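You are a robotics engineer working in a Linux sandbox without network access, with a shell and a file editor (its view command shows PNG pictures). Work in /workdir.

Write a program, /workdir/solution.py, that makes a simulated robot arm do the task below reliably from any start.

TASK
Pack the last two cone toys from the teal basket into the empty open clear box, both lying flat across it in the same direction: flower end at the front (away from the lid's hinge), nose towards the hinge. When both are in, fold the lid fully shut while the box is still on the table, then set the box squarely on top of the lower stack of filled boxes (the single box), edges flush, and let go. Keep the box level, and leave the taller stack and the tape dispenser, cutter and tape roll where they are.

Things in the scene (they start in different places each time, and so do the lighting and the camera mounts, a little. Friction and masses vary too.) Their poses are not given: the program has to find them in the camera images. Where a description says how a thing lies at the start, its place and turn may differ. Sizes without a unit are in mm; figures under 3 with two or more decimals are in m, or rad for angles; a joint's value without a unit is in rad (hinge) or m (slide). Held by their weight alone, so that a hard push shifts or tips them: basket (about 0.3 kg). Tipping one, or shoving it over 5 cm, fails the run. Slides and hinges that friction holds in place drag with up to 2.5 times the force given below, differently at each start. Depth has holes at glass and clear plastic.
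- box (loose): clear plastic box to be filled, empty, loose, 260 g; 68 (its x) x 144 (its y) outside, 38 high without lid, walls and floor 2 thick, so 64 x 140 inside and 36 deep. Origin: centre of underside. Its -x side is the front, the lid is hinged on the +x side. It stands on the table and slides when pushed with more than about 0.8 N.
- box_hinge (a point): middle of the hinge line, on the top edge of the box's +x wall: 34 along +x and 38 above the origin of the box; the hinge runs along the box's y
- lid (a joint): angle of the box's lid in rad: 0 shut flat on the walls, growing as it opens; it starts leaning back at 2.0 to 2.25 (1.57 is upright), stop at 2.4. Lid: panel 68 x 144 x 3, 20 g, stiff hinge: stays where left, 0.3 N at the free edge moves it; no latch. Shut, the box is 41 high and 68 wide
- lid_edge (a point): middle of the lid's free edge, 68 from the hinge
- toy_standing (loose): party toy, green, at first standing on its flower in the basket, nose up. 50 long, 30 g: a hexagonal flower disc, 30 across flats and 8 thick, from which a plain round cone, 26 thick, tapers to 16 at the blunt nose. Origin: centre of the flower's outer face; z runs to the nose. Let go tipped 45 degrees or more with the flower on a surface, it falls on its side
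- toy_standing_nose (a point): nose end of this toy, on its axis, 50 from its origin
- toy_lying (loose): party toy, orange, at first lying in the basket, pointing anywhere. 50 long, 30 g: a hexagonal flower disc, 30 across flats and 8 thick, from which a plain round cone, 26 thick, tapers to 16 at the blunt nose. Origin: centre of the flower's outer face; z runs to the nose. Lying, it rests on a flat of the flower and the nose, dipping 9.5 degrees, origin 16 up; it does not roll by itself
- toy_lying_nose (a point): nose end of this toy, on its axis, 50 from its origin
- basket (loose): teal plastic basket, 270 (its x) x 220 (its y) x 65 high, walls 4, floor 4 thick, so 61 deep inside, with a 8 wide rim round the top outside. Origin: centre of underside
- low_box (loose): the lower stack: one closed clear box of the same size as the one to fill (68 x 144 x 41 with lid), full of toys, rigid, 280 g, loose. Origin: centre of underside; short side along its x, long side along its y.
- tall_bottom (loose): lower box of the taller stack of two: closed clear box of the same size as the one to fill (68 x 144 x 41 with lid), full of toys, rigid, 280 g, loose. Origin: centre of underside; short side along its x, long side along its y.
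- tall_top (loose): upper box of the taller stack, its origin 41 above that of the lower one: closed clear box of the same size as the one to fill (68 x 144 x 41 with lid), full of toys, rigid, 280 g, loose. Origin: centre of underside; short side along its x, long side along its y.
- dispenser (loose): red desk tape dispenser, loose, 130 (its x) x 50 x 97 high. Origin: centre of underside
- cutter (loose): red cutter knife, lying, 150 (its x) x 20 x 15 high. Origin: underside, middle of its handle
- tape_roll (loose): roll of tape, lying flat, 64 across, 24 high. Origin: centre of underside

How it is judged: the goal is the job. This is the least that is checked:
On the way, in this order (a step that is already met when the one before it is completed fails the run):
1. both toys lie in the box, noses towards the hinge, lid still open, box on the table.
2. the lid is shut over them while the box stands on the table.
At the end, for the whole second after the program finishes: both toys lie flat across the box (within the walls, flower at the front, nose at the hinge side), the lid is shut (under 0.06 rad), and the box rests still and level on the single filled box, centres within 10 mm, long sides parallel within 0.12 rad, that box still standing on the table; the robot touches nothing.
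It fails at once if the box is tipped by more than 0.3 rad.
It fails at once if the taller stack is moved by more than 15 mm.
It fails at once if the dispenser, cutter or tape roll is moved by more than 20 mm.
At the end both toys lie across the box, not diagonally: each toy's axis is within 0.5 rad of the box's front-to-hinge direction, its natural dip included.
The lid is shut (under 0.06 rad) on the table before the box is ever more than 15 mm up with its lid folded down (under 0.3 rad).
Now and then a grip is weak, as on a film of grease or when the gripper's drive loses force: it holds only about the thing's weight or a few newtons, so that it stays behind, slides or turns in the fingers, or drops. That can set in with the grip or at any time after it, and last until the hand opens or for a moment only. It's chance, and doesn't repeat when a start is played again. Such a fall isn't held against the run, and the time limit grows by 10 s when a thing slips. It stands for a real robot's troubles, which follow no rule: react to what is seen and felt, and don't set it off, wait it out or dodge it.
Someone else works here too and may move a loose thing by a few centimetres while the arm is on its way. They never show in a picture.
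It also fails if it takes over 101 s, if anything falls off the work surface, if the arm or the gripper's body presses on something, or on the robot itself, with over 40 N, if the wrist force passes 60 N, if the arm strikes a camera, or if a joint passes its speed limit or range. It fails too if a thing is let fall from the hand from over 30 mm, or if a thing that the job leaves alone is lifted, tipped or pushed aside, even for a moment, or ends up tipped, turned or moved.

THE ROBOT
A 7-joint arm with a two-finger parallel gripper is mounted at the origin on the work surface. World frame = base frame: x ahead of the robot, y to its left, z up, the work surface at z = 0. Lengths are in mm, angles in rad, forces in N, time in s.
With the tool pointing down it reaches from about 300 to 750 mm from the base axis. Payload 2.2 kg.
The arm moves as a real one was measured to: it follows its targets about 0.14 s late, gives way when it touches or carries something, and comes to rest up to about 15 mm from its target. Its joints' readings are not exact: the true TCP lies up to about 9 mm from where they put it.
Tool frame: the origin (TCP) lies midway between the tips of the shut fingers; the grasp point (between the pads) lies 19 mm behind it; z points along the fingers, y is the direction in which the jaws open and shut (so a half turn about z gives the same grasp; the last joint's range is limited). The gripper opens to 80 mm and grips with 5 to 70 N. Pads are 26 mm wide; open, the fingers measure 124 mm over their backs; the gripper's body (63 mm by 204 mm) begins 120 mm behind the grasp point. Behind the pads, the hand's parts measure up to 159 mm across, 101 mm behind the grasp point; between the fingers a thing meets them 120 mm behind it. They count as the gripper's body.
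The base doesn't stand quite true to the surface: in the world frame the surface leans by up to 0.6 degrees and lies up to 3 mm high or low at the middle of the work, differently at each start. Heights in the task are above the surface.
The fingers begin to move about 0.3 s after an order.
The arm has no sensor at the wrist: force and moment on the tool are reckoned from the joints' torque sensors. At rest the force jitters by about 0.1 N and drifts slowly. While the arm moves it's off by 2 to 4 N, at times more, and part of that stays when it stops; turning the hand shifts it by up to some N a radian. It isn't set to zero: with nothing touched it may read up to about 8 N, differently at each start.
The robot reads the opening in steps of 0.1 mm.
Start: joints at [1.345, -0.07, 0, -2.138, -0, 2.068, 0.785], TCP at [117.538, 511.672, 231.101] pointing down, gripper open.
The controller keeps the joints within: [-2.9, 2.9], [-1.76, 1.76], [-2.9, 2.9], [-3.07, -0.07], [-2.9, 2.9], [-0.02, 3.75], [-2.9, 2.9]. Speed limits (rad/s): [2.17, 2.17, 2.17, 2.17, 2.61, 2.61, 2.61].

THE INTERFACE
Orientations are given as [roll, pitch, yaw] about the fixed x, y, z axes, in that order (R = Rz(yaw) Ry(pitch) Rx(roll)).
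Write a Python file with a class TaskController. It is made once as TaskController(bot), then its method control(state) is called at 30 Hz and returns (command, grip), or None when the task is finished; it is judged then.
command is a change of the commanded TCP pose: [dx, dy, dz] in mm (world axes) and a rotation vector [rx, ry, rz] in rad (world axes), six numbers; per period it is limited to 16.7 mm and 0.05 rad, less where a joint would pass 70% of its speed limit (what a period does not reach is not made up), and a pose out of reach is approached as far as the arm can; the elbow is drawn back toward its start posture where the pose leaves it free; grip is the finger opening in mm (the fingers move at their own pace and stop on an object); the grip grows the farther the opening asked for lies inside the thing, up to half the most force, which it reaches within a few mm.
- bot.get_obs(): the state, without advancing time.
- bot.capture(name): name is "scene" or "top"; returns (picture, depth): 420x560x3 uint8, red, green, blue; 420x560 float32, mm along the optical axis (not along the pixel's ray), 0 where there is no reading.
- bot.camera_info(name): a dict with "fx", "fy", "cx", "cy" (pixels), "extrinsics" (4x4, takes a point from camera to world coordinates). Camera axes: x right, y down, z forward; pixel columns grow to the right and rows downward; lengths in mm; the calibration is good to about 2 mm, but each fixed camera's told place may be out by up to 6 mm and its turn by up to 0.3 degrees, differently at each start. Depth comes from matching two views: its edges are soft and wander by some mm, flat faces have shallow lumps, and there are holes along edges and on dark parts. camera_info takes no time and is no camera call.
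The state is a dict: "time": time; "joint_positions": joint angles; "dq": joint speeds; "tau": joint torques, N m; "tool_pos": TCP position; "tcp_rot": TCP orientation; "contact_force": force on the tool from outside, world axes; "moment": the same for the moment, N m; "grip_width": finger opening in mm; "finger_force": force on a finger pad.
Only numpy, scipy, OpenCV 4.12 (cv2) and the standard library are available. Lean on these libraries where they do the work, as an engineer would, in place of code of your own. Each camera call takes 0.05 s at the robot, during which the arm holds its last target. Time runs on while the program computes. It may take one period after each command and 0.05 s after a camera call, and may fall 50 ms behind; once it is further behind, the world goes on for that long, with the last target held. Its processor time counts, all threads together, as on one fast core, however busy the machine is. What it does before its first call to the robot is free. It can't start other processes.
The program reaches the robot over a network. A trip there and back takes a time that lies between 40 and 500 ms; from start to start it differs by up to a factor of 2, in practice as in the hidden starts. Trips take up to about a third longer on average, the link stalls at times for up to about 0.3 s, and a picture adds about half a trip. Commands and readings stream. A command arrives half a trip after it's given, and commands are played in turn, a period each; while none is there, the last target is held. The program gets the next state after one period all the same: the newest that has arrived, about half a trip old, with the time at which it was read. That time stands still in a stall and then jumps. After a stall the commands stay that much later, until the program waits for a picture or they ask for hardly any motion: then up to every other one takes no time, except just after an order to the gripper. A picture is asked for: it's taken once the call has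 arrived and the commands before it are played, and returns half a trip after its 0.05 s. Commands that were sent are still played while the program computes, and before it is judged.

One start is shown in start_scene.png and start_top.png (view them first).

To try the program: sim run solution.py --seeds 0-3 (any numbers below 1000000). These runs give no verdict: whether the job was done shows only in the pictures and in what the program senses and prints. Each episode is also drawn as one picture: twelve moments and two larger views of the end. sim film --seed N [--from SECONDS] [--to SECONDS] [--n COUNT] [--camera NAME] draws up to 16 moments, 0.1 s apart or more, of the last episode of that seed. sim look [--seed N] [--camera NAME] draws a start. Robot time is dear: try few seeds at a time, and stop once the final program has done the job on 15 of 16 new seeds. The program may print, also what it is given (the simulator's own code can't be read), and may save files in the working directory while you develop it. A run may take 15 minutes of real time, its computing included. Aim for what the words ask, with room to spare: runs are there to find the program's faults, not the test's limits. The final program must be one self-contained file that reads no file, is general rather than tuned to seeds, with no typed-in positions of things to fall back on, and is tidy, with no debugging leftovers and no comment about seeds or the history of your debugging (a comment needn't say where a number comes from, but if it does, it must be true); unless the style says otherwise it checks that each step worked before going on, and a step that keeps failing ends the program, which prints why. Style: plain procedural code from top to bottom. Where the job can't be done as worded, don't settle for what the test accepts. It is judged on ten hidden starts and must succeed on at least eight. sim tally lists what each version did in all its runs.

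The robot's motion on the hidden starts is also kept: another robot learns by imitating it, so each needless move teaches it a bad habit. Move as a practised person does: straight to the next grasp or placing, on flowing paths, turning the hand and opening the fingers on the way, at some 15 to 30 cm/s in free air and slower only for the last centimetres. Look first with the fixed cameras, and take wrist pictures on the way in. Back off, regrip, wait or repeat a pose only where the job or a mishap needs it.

View /workdir/start_scene.png

View /workdir/start_top.png

```bash
cd /workdir; ls -la; sim --help; sim run --help; sim look --help; sim film --help; nproc; python3 -c "import matplotlib; print(matplotlib.__version__)"; python3 --version
```

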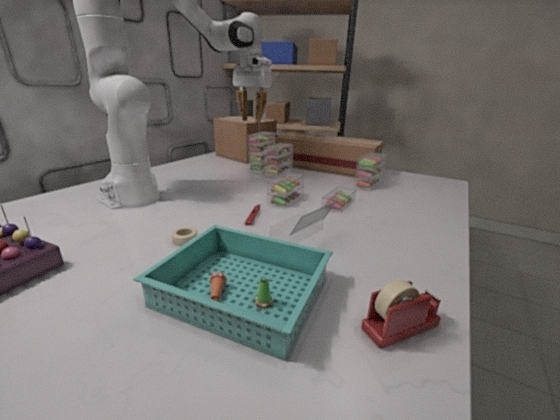

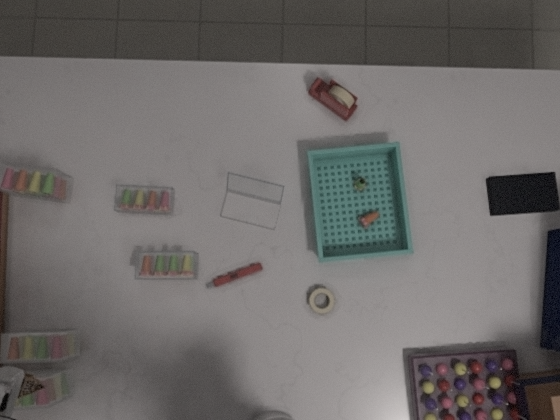

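```text
total 632
drwxr-xr-x  3 agent agent   4096 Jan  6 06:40 .
drwxr-xr-x 23 root  root    4096 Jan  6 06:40 ..
drwxr-xr-x  2 agent agent   4096 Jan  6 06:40 pics
-rw-r--r--  1 agent agent 339557 Jan  1  1970 start_scene.png
-rw-r--r--  1 agent agent 294002 Jan  1  1970 start_top.png
usage: sim [-h] {run,look,film,tally} ...

positional arguments:
  {run,look,film,tally}

options:
  -h, --help            show this help message and exit
usage: sim run [-h] [--seeds SEEDS] [--film] program

positional arguments:
  program

options:
  -h, --help     show this help message and exit
  --seeds SEEDS
  --film
usage: sim look [-h] [--seed SEED] [--camera CAMERA]

options:
  -h, --help       show this help message and exit
  --seed SEED
  --camera CAMERA
usage: sim film [-h] [--seed SEED] [--from START] [--to STOP] [--n N]
                [--camera CAMERA]

options:
  -h, --help       show this help message and exit
  --seed SEED
  --from START
  --to STOP
  --n N
  --camera CAMERA
4
Python 3.13.15
Traceback (most recent call last):
  File "<string>", line 1, in <module>
    import matplotlib; print(matplotlib.__version__)
    ^^^^^^^^^^^^^^^^^
ModuleNotFoundError: No module named 'matplotlib'
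```

```bash
cd /workdir; mkdir -p data; cat > grab.py <<'E'
import numpy as np, pickle, time, os
class TaskController:
    def __init__(s,bot):
        s.bot=bot
    def control(s,st):
        b=s.bot; d={'st':st}
        print(st)
        for n in ('top','scene'):
            d[n+'_info']=b.camera_info(n); d[n]=[]
            for i in range(3):
                d[n].append(b.capture(n)); print(b.get_obs()['time'])
            print(d[n+'_info'])
        k=len(os.listdir('/workdir/data'))
        pickle.dump(d,open('/workdir/data/g%d_%d.pkl'%(k,os.getpid()),'wb'))
        print('saved',k,os.getpid())
        return None
E
sim run grab.py --seeds 0-0; ls data pics
```

```text
seed 0: ran (2.69 s)
  peaks (forces smoothed over 0.04 s; joint_speed as a share of its limit): {'wrist_N': 0.03, 'joint_speed': 0.0}
  printed:
    {'time': 0.0, 'joint_positions': array([ 1.34499492e+00, -6.95734928e-02, -1.26858021e-03, -2.13752427e+00,
           -1.70719447e-07,  2.06789065e+00,  7.85008992e-01]), 'dq': array([-2.61986664e-03, -7.58450020e-04, -2.21975415e-03, -2.08573003e-05,
            1.21270356e-03,  4.07859561e-03,  5.22903860e-04]), 'tau': array([  0.86491863, -28.72509601,   0.89775074,  22.82052514,
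             0.85231356,   2.16481085,  -0.09270879]), 'tool_pos': array([118.21899075, 511.69600906, 231.03846019]), 'tcp_rot': array([-3.14150462e+00,  6.01845482e-05,  1.34372050e+00]), 'contact_force': array([ 1.58864783,  0.99788654, -1.54033831]), 'moment': array([ 0.13363345, -0.33961947, -0.08231509]), 'finger_force': 0.0, 'grip_width': 80.497}
    0.175
    0.4
    0.6333
    {'fx': 574.2667453119122, 'fy': 574.2667453119122, 'cx': 277.26997119442797, 'cy': 214.2048650588624, 'extrinsics': array([[-7.32702500e-03, -9.90648983e-01,  1.36238424e-01,
             3.69821392e+02],
           [-9.99963621e-01,  7.85363913e-03,  3.32829133e-03,
            -1.22371140e+01],
           [-4.36713583e-03, -1.36209081e-01, -9.90670487e-01,
             1.47743363e+03],
           [ 0.00000000e+00,  0.00000000e+00,  0.00000000e+00,
             1.00000000e+00]])}
    0.8667
    1.1
    1.3333
    {'fx': 294.4961386527835, 'fy': 294.4961386527835, 'cx': 279.6943791426606, 'cy': 212.1947327219243, 'extrinsics': array([[ 8.79385928e-01,  2.17880640e-01, -4.23330150e-01,
             8.52142786e+02],
           [ 4.76098113e-01, -3.96234137e-01,  7.85066300e-01,
            -5.55091067e+02],
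           [ 3.31289095e-03, -8.91922943e-01, -4.52175286e-01,
             4.04148085e+02],
           [ 0.00000000e+00,  0.00000000e+00,  0.00000000e+00,
             1.00000000e+00]])}
    saved 0 867
1 run
data:
g0_867.pkl

pics:
```

```bash
cd /workdir; sim run grab.py --seeds 1-11 | grep -E "seed|saved|^    [01]\.[0-9]+$" | tr '\n' ' '; ls data pics; cat > lib.py <<'E'
import numpy as np, pickle, glob, cv2
def load(k): return pickle.load(open(glob.glob('/workdir/data/g%d_*.pkl'%k)[0],'rb'))
def cloud(dep,info):
    v,u=np.mgrid[:420,:560]
    P=np.dstack([(u-info['cx'])/info['fx']*dep,(v-info['cy'])/info['fy']*dep,dep])
    E=info['extrinsics']; return P@E[:3,:3].T+E[:3,3]
def up(im,s): return cv2.resize(im,None,fx=s,fy=s,interpolation=cv2.INTER_CUBIC)
E
python3 -c "
from lib import *
for n in ('top','scene'):
    ims=[load(k)[n][0][0][...,::-1] for k in range(12)]
    cv2.imwrite('m_%s.png'%n,np.vstack([np.hstack(ims[i:i+3]) for i in range(0,12,3)]))
d=load(0);o=[]
for n in ('top','scene'):
    im,dep=d[n][0];P=cloud(dep,d[n+'_info'])
    c=cv2.applyColorMap(np.clip((P[...,2]+15)*2,0,255).astype('uint8'),cv2.COLORMAP_TURBO);c[dep==0]=0
    o.append(np.hstack([im[...,::-1],c]))
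cv2.imwrite('v.png',up(np.vstack(o),1.7))
"
```

```text
seed 1: ran (2.5 s)     0.15     0.35     0.55     0.75     0.95     1.15     saved 4 1171 seed 2: ran (2.29 s)     0.1333     0.2917     0.4667     0.6333     0.7917     0.9583     saved 2 1173 seed 3: ran (2.51 s)     0.15     0.35     0.55     0.75     0.95     1.1583     saved 3 1175 seed 4: ran (2.23 s)     0.125     0.275     0.4333     0.5917     0.7417     0.9     saved 1 1172 seed 5: ran (2.43 s)     0.15     0.325     0.5167     0.7083     0.9     1.0917     saved 6 2291 seed 6: ran (2.63 s)     0.1667     0.3833     0.6083     0.825     1.05     1.275     saved 8 2294 seed 7: ran (2.32 s)     0.125     0.3083     0.4667     0.65     0.8167     0.975     saved 5 2296 seed 8: ran (2.68 s)     0.175     0.4083     0.6333     0.8583     1.1     1.325     saved 7 2300 seed 9: ran (2.25 s)     0.125     0.2833     0.4417     0.6     0.725     0.9167     saved 9 3411 seed 10: ran (2.28 s)     0.125     0.2917     0.4583     0.6083     0.775     0.9083     saved 10 3414 seed 11: ran (2.67 s)     0.1667     0.3917     0.625     0.85     1.0833     1.3083     saved 11 3417 data:
g0_867.pkl
g10_3414.pkl
g11_3417.pkl
g1_1172.pkl
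g2_1173.pkl
g3_1175.pkl
g4_1171.pkl
g5_2296.pkl
g6_2291.pkl
g7_2300.pkl
g8_2294.pkl
g9_3411.pkl

pics:
```

View /workdir/m_top.png

View /workdir/m_scene.png

View /workdir/v.png

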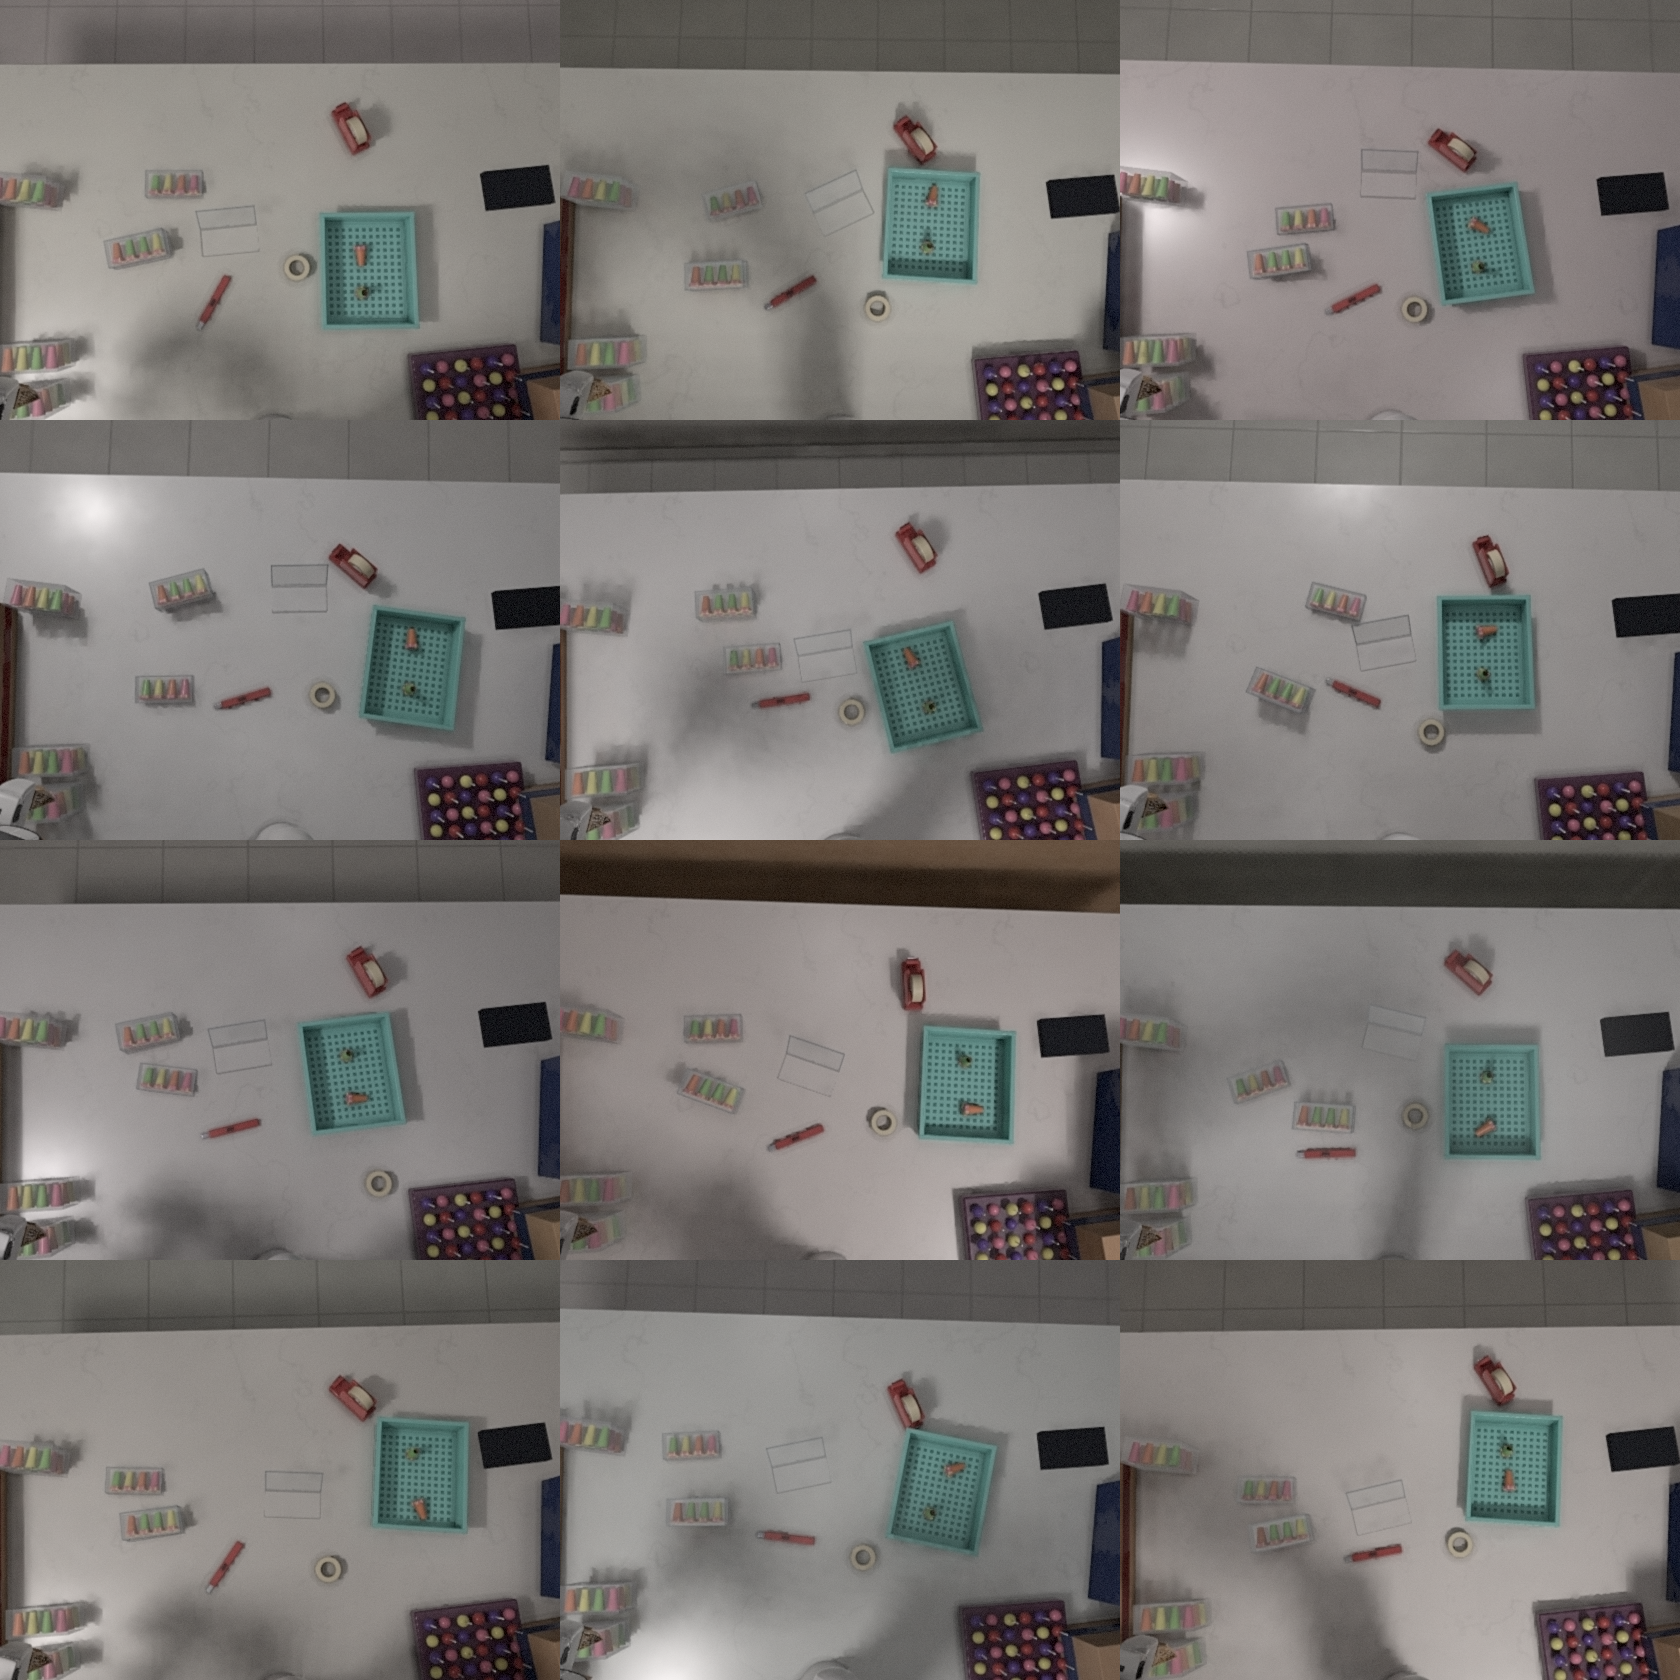

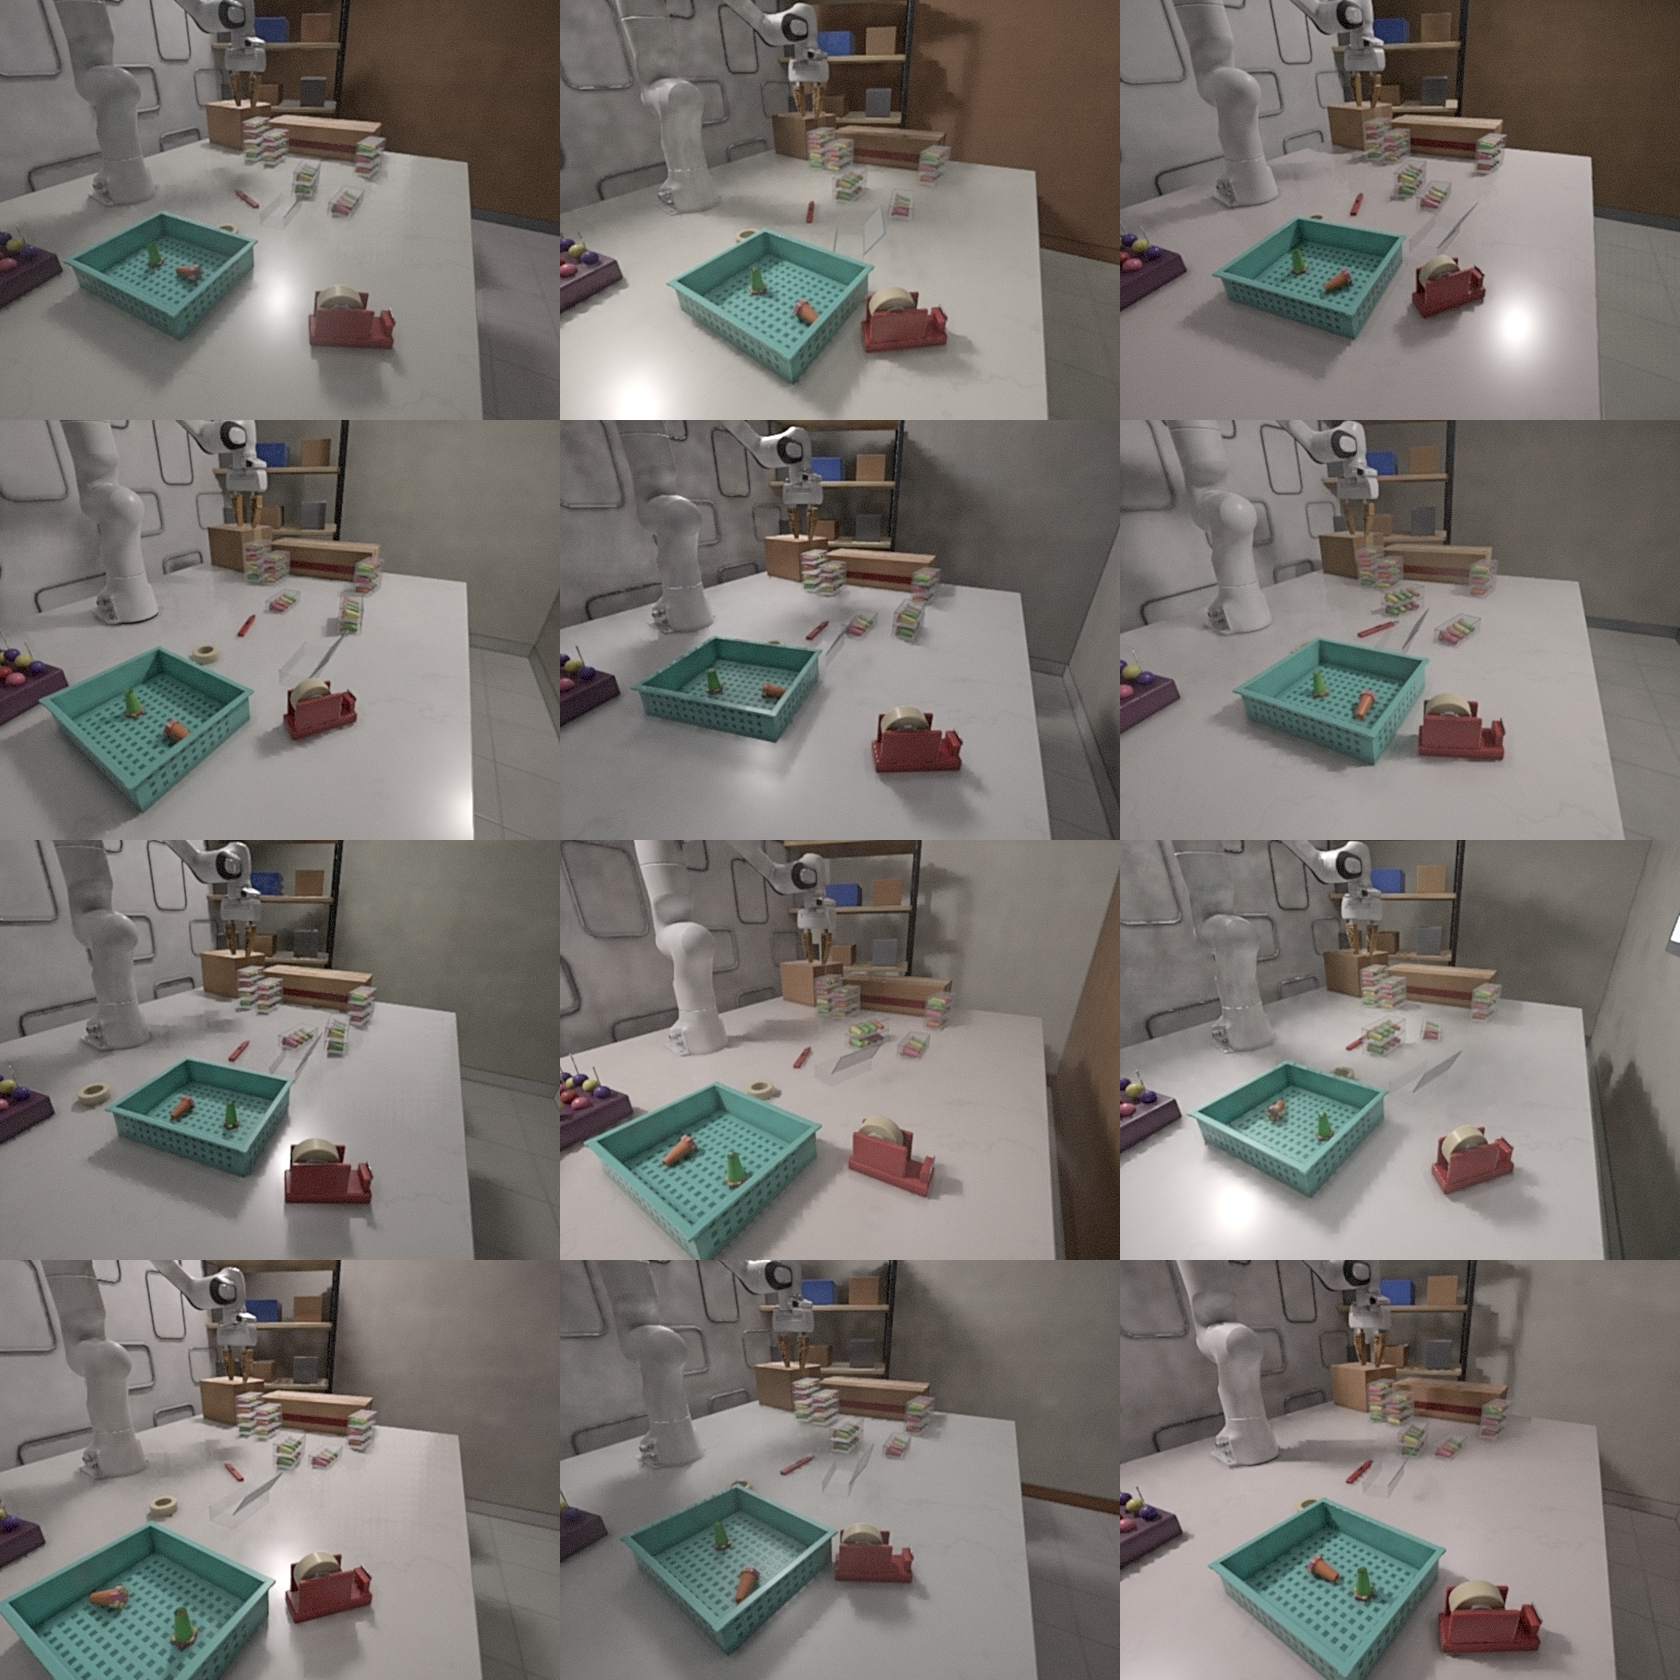

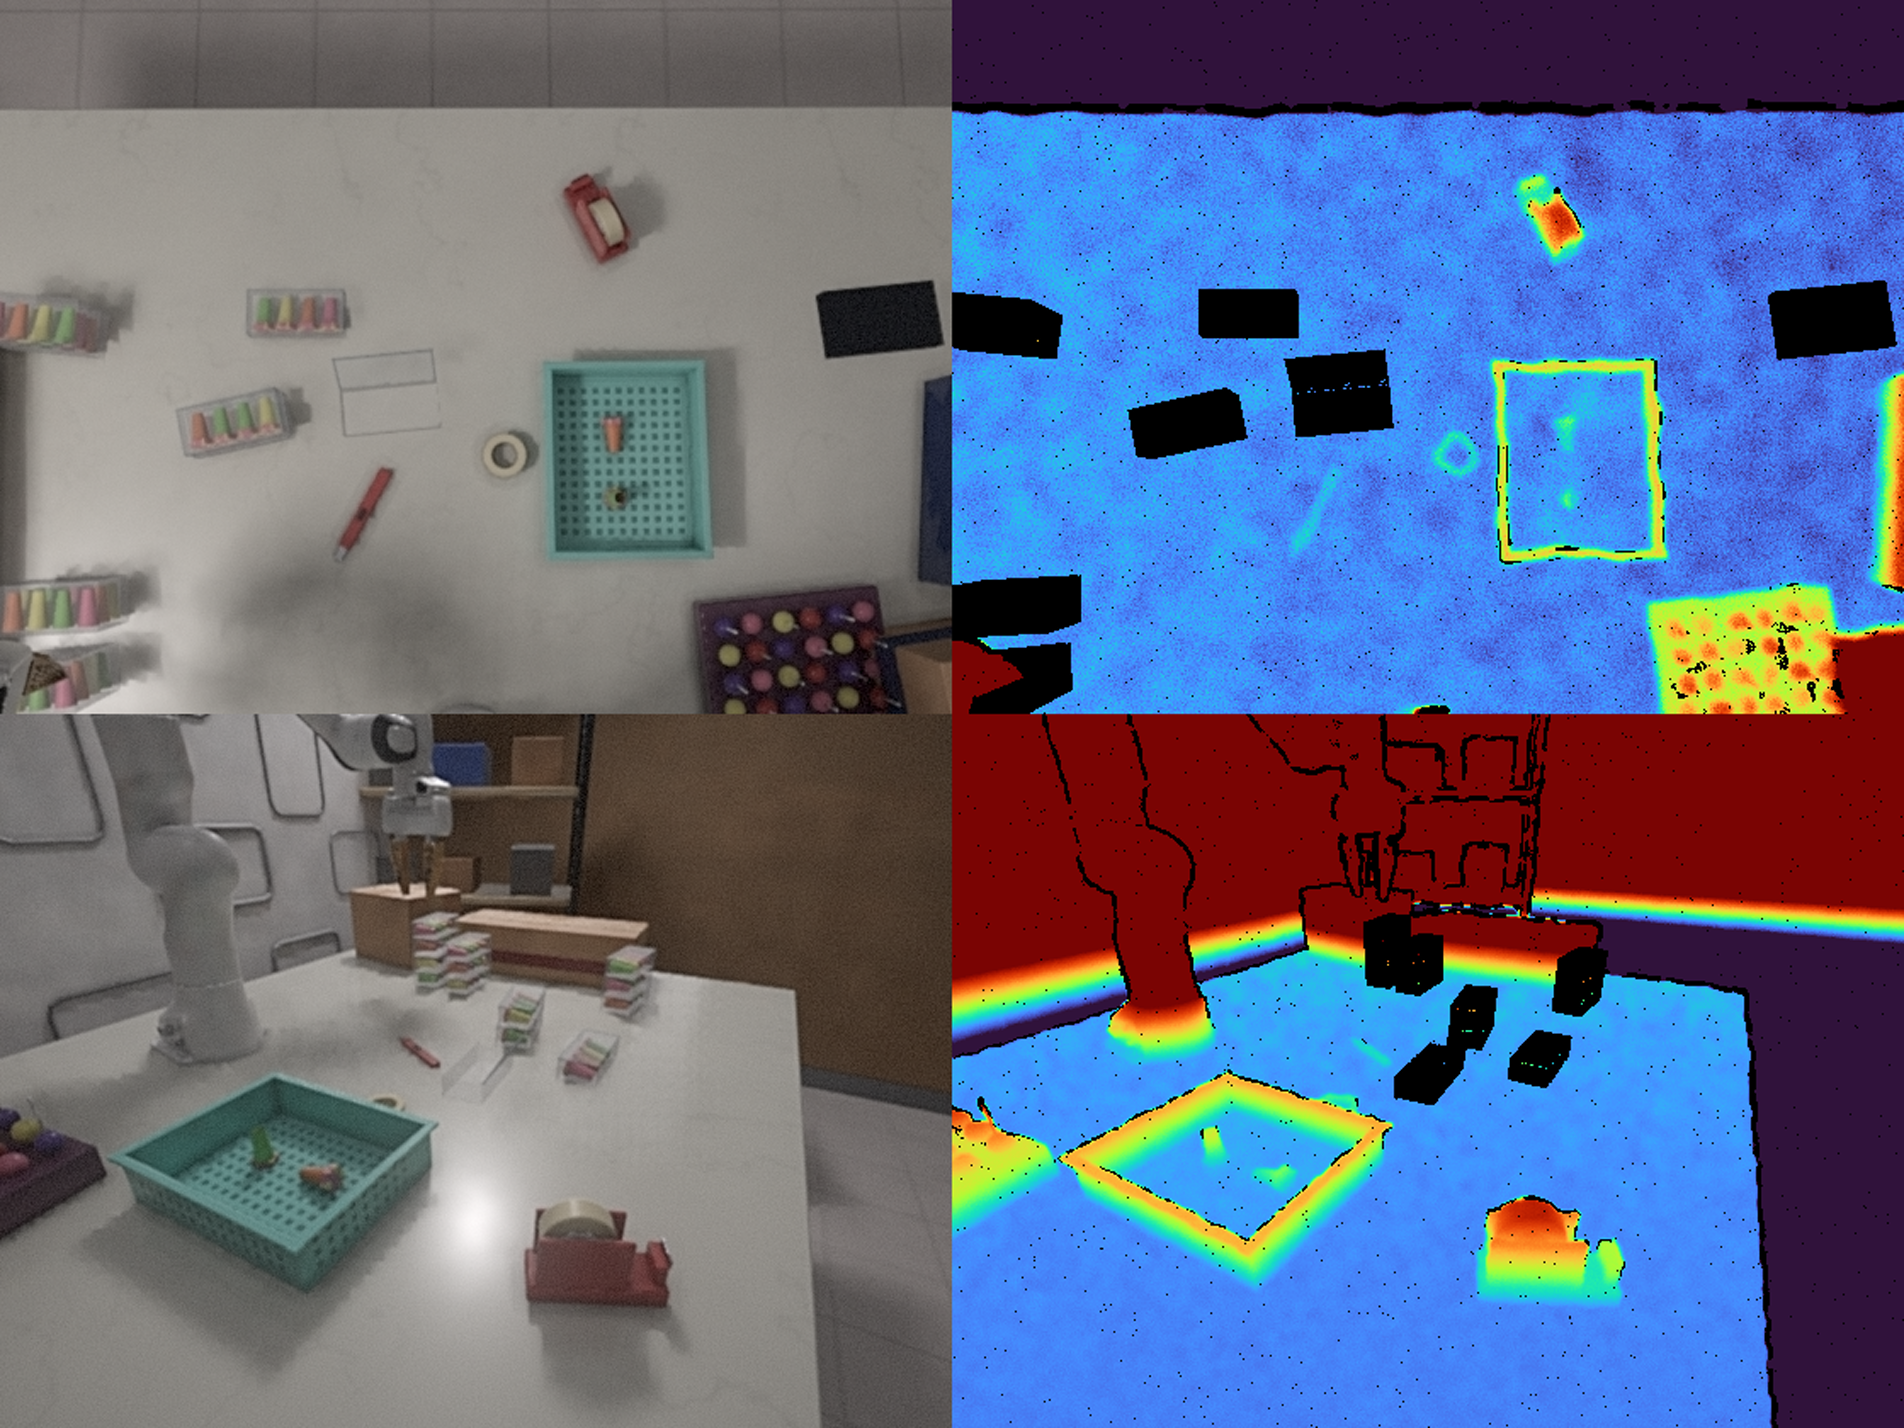

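```bash
cd /workdir; sim look --seed 0 --camera foo; cat > ex1.py <<'E'
import numpy as np, pickle, os
from scipy.spatial.transform import Rotation as Rot
def ori(yaw,tilt=0): return Rot.from_euler('z',yaw)*Rot.from_euler('y',-tilt)*Rot.from_euler('x',np.pi)
class TaskController:
    def __init__(s,bot):
        s.bot=bot; s.g=s.run(); s.log=[]; s.pics=[]; s.grip=80
    def control(s,st):
        s.st=st
        try: c=next(s.g)
        except StopIteration:
            pickle.dump((s.log,s.pics,{n:s.bot.camera_info(n) for n in('top','scene')}),open('/workdir/ex1.pkl','wb')); return None
        s.log.append((st,s.p.copy(),s.R.as_rotvec(),s.grip)); return c,s.grip
    def go(s,p,R,v=250):
        p=np.array(p,float);p0=s.p.copy();rv=(R*s.R.inv()).as_rotvec();R0=s.R
        T=max(1.5*np.linalg.norm(p-p0)/v,1.5*np.linalg.norm(rv)/1.2,.4);n=int(T*30)+1;a0=0
        for i in range(1,n+1):
            t=i/n;a=t*t*(3-2*t)
            s.p=p0+a*(p-p0);s.R=Rot.from_rotvec(a*rv)*R0
            yield np.r_[(a-a0)*(p-p0),(a-a0)*rv];a0=a
    def hold(s,T):
        for i in range(int(T*30)): yield np.zeros(6)
    def snap(s):
        yield from s.hold(.9)
        d={n:s.bot.capture(n) for n in('top','scene')};d['st']=s.bot.get_obs();s.pics.append(d)
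        print(np.round(d['st']['tool_pos']-s.p,1),np.round((Rot.from_euler('xyz',d['st']['tcp_rot'])*s.R.inv()).as_rotvec(),3),np.round(d['st']['joint_positions'],2),d['st']['contact_force'].round(1),d['st']['grip_width'])
    def run(s):
        s.p=s.st['tool_pos'].copy();s.R=Rot.from_euler('xyz',s.st['tcp_rot'])
        yield from s.snap()
        for p,R,g in [((450,-220,110),ori(0),80),((450,-220,110),ori(1.1),40),((450,-220,110),ori(2.0),80),((450,-220,110),ori(0,.9),50),((540,90,130),ori(0,-.3),30),((540,90,130),ori(0),30),((540,90,130),ori(1.57),80),
          ((620,260,130),ori(1.57),70),((700,-380,200),ori(.5),80),((700,-380,200),ori(2.07),80),((700,-380,200),ori(2.07),0),((420,0,100),ori(1.57),0),((350,0,30),ori(1.57),0)]:
            s.grip=g
            yield from s.go(p,R); yield from s.snap()
        for i in range(100):
            s.p[2]-=.6; yield np.array([0,0,-.6,0,0,0])
            if s.st['contact_force'][2]-s.pics[-1]['st']['contact_force'][2]>12: break
        yield from s.snap()
        yield from s.go((350,0,30),ori(1.57))
        for d in [(3,0,0),(3,0,0),(-3,0,0),(0,3,0),(0,3,0),(0,-3,0),(0,0,3)]:
            s.p+=d; yield np.r_[d,0,0,0]
            yield from s.hold(.7); print(d,(s.st['tool_pos']-s.p).round(1))
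E
sim run ex1.py --seeds 0; ls pics
```

```text
seed 0: ran (55.38 s, 0.07 s of it while the program computed)
  peaks (forces smoothed over 0.04 s; joint_speed as a share of its limit): {'wrist_N': 23.69, 'joint_speed': 0.72}
  printed:
    [0. 0. 0.] [ 0. -0. -0.] [ 1.35 -0.07 -0.   -2.14  0.    2.07  0.79] [ 1.7  0.6 -1.5] 79.992
    [-5.6  3.5 -0.6] [-0.008  0.006 -0.002] [-0.1   0.01 -0.35 -2.39 -0.01  2.39  0.34] [ 8.  -5.9 -2.4] 79.992
    [-5.1  4.2 -0.7] [-0.006  0.005 -0.007] [-0.3   0.01 -0.15 -2.39 -0.01  2.39 -0.75] [ 3.1 -0.3 -1.6] 39.996
    [-5.   4.4 -0.7] [-0.005  0.004 -0.008] [-0.37  0.01 -0.08 -2.39 -0.01  2.39 -1.65] [-3.5  0.8 -3. ] 79.992
    [ 3.5  1.  -9.4] [0.011 0.02  0.013] [-0.54 -0.08 -0.05 -2.72  2.08  2.61 -1.77] [ 5.1 -5.8  4.4] 49.995
    [ -33.2 -104.6   -6. ] [ 0.023 -0.415  0.007] [-0.45 -0.06  0.42 -2.46  0.09  2.52  0.67] [ 8.4 -6.4 -0.6] 29.997
    [ -24.7 -104.1  -12. ] [ 0.026 -0.393 -0.005] [-0.22 -0.12  0.22 -2.7   0.29  2.97  0.52] [ 7.9 -5.5  0.8] 29.997
    [ -30.6 -100.3   -7.6] [ 0.407  0.007 -0.013] [-0.1   0.1  -0.11 -2.25  0.51  2.19 -1.32] [-2.6  1.7  2.1] 79.992
    [ -35.3 -104.2   -7.5] [0.409 0.017 0.017] [ 0.03  0.28  0.08 -2.02  0.51  2.26 -1.04] [-1.2  1.9  0.9] 69.993
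    [-29.2 -99.9  -9.1] [ 0.206 -0.345  0.019] [-0.78  0.95  0.05 -0.77  0.36  1.82 -0.56] [ 5.6 -2.2  2.1] 79.992
    [-122.7  -14.9  -42. ] [ 0.356  0.106 -0.045] [-0.77  1.12  0.26 -0.49 -0.    1.29 -1.86] [-4.3  1.3  1.3] 79.992
    [-122.5  -15.1  -42.2] [ 0.356  0.105 -0.045] [-0.77  1.12  0.24 -0.48  0.02  1.29 -1.87] [-3.9 -0.3  1.7] 0.505
    [-123.7  -15.5  -36.4] [ 0.379 -0.069 -0.013] [-0.54 -0.4   0.25 -2.98  0.74  2.38 -1.68] [-0.3  0.2 -0.1] 0.505
    [-90.5 -10.7  -3. ] [ 0.372 -0.077 -0.03 ] [-0.97 -0.47  0.78 -3.06  1.1   2.32 -1.94] [-1.6  1.7 -0.3] 0.505
    [-95.6 -14.4   8.2] [ 0.356 -0.085 -0.027] [-1.01 -0.36  0.84 -3.06  1.18  2.45 -2.03] [-8.4  3.4 24.9] 0.505
    (3, 0, 0) [-88.8  -8.8  -3.1]
    (3, 0, 0) [-92.4  -9.   -3.6]
    (-3, 0, 0) [-90.1  -8.7  -3.8]
    (0, 3, 0) [-91.3  -9.2  -4.2]
    (0, 3, 0) [-92.3 -10.   -4. ]
    (0, -3, 0) [-92.3  -9.1  -3.9]
    (0, 0, 3) [-91.3  -8.9  -4.5]
seed 0 drawn, picture: /workdir/pics/film_13_0.png
1 run
film_13_0.png
refused: cameras: scene, top
```

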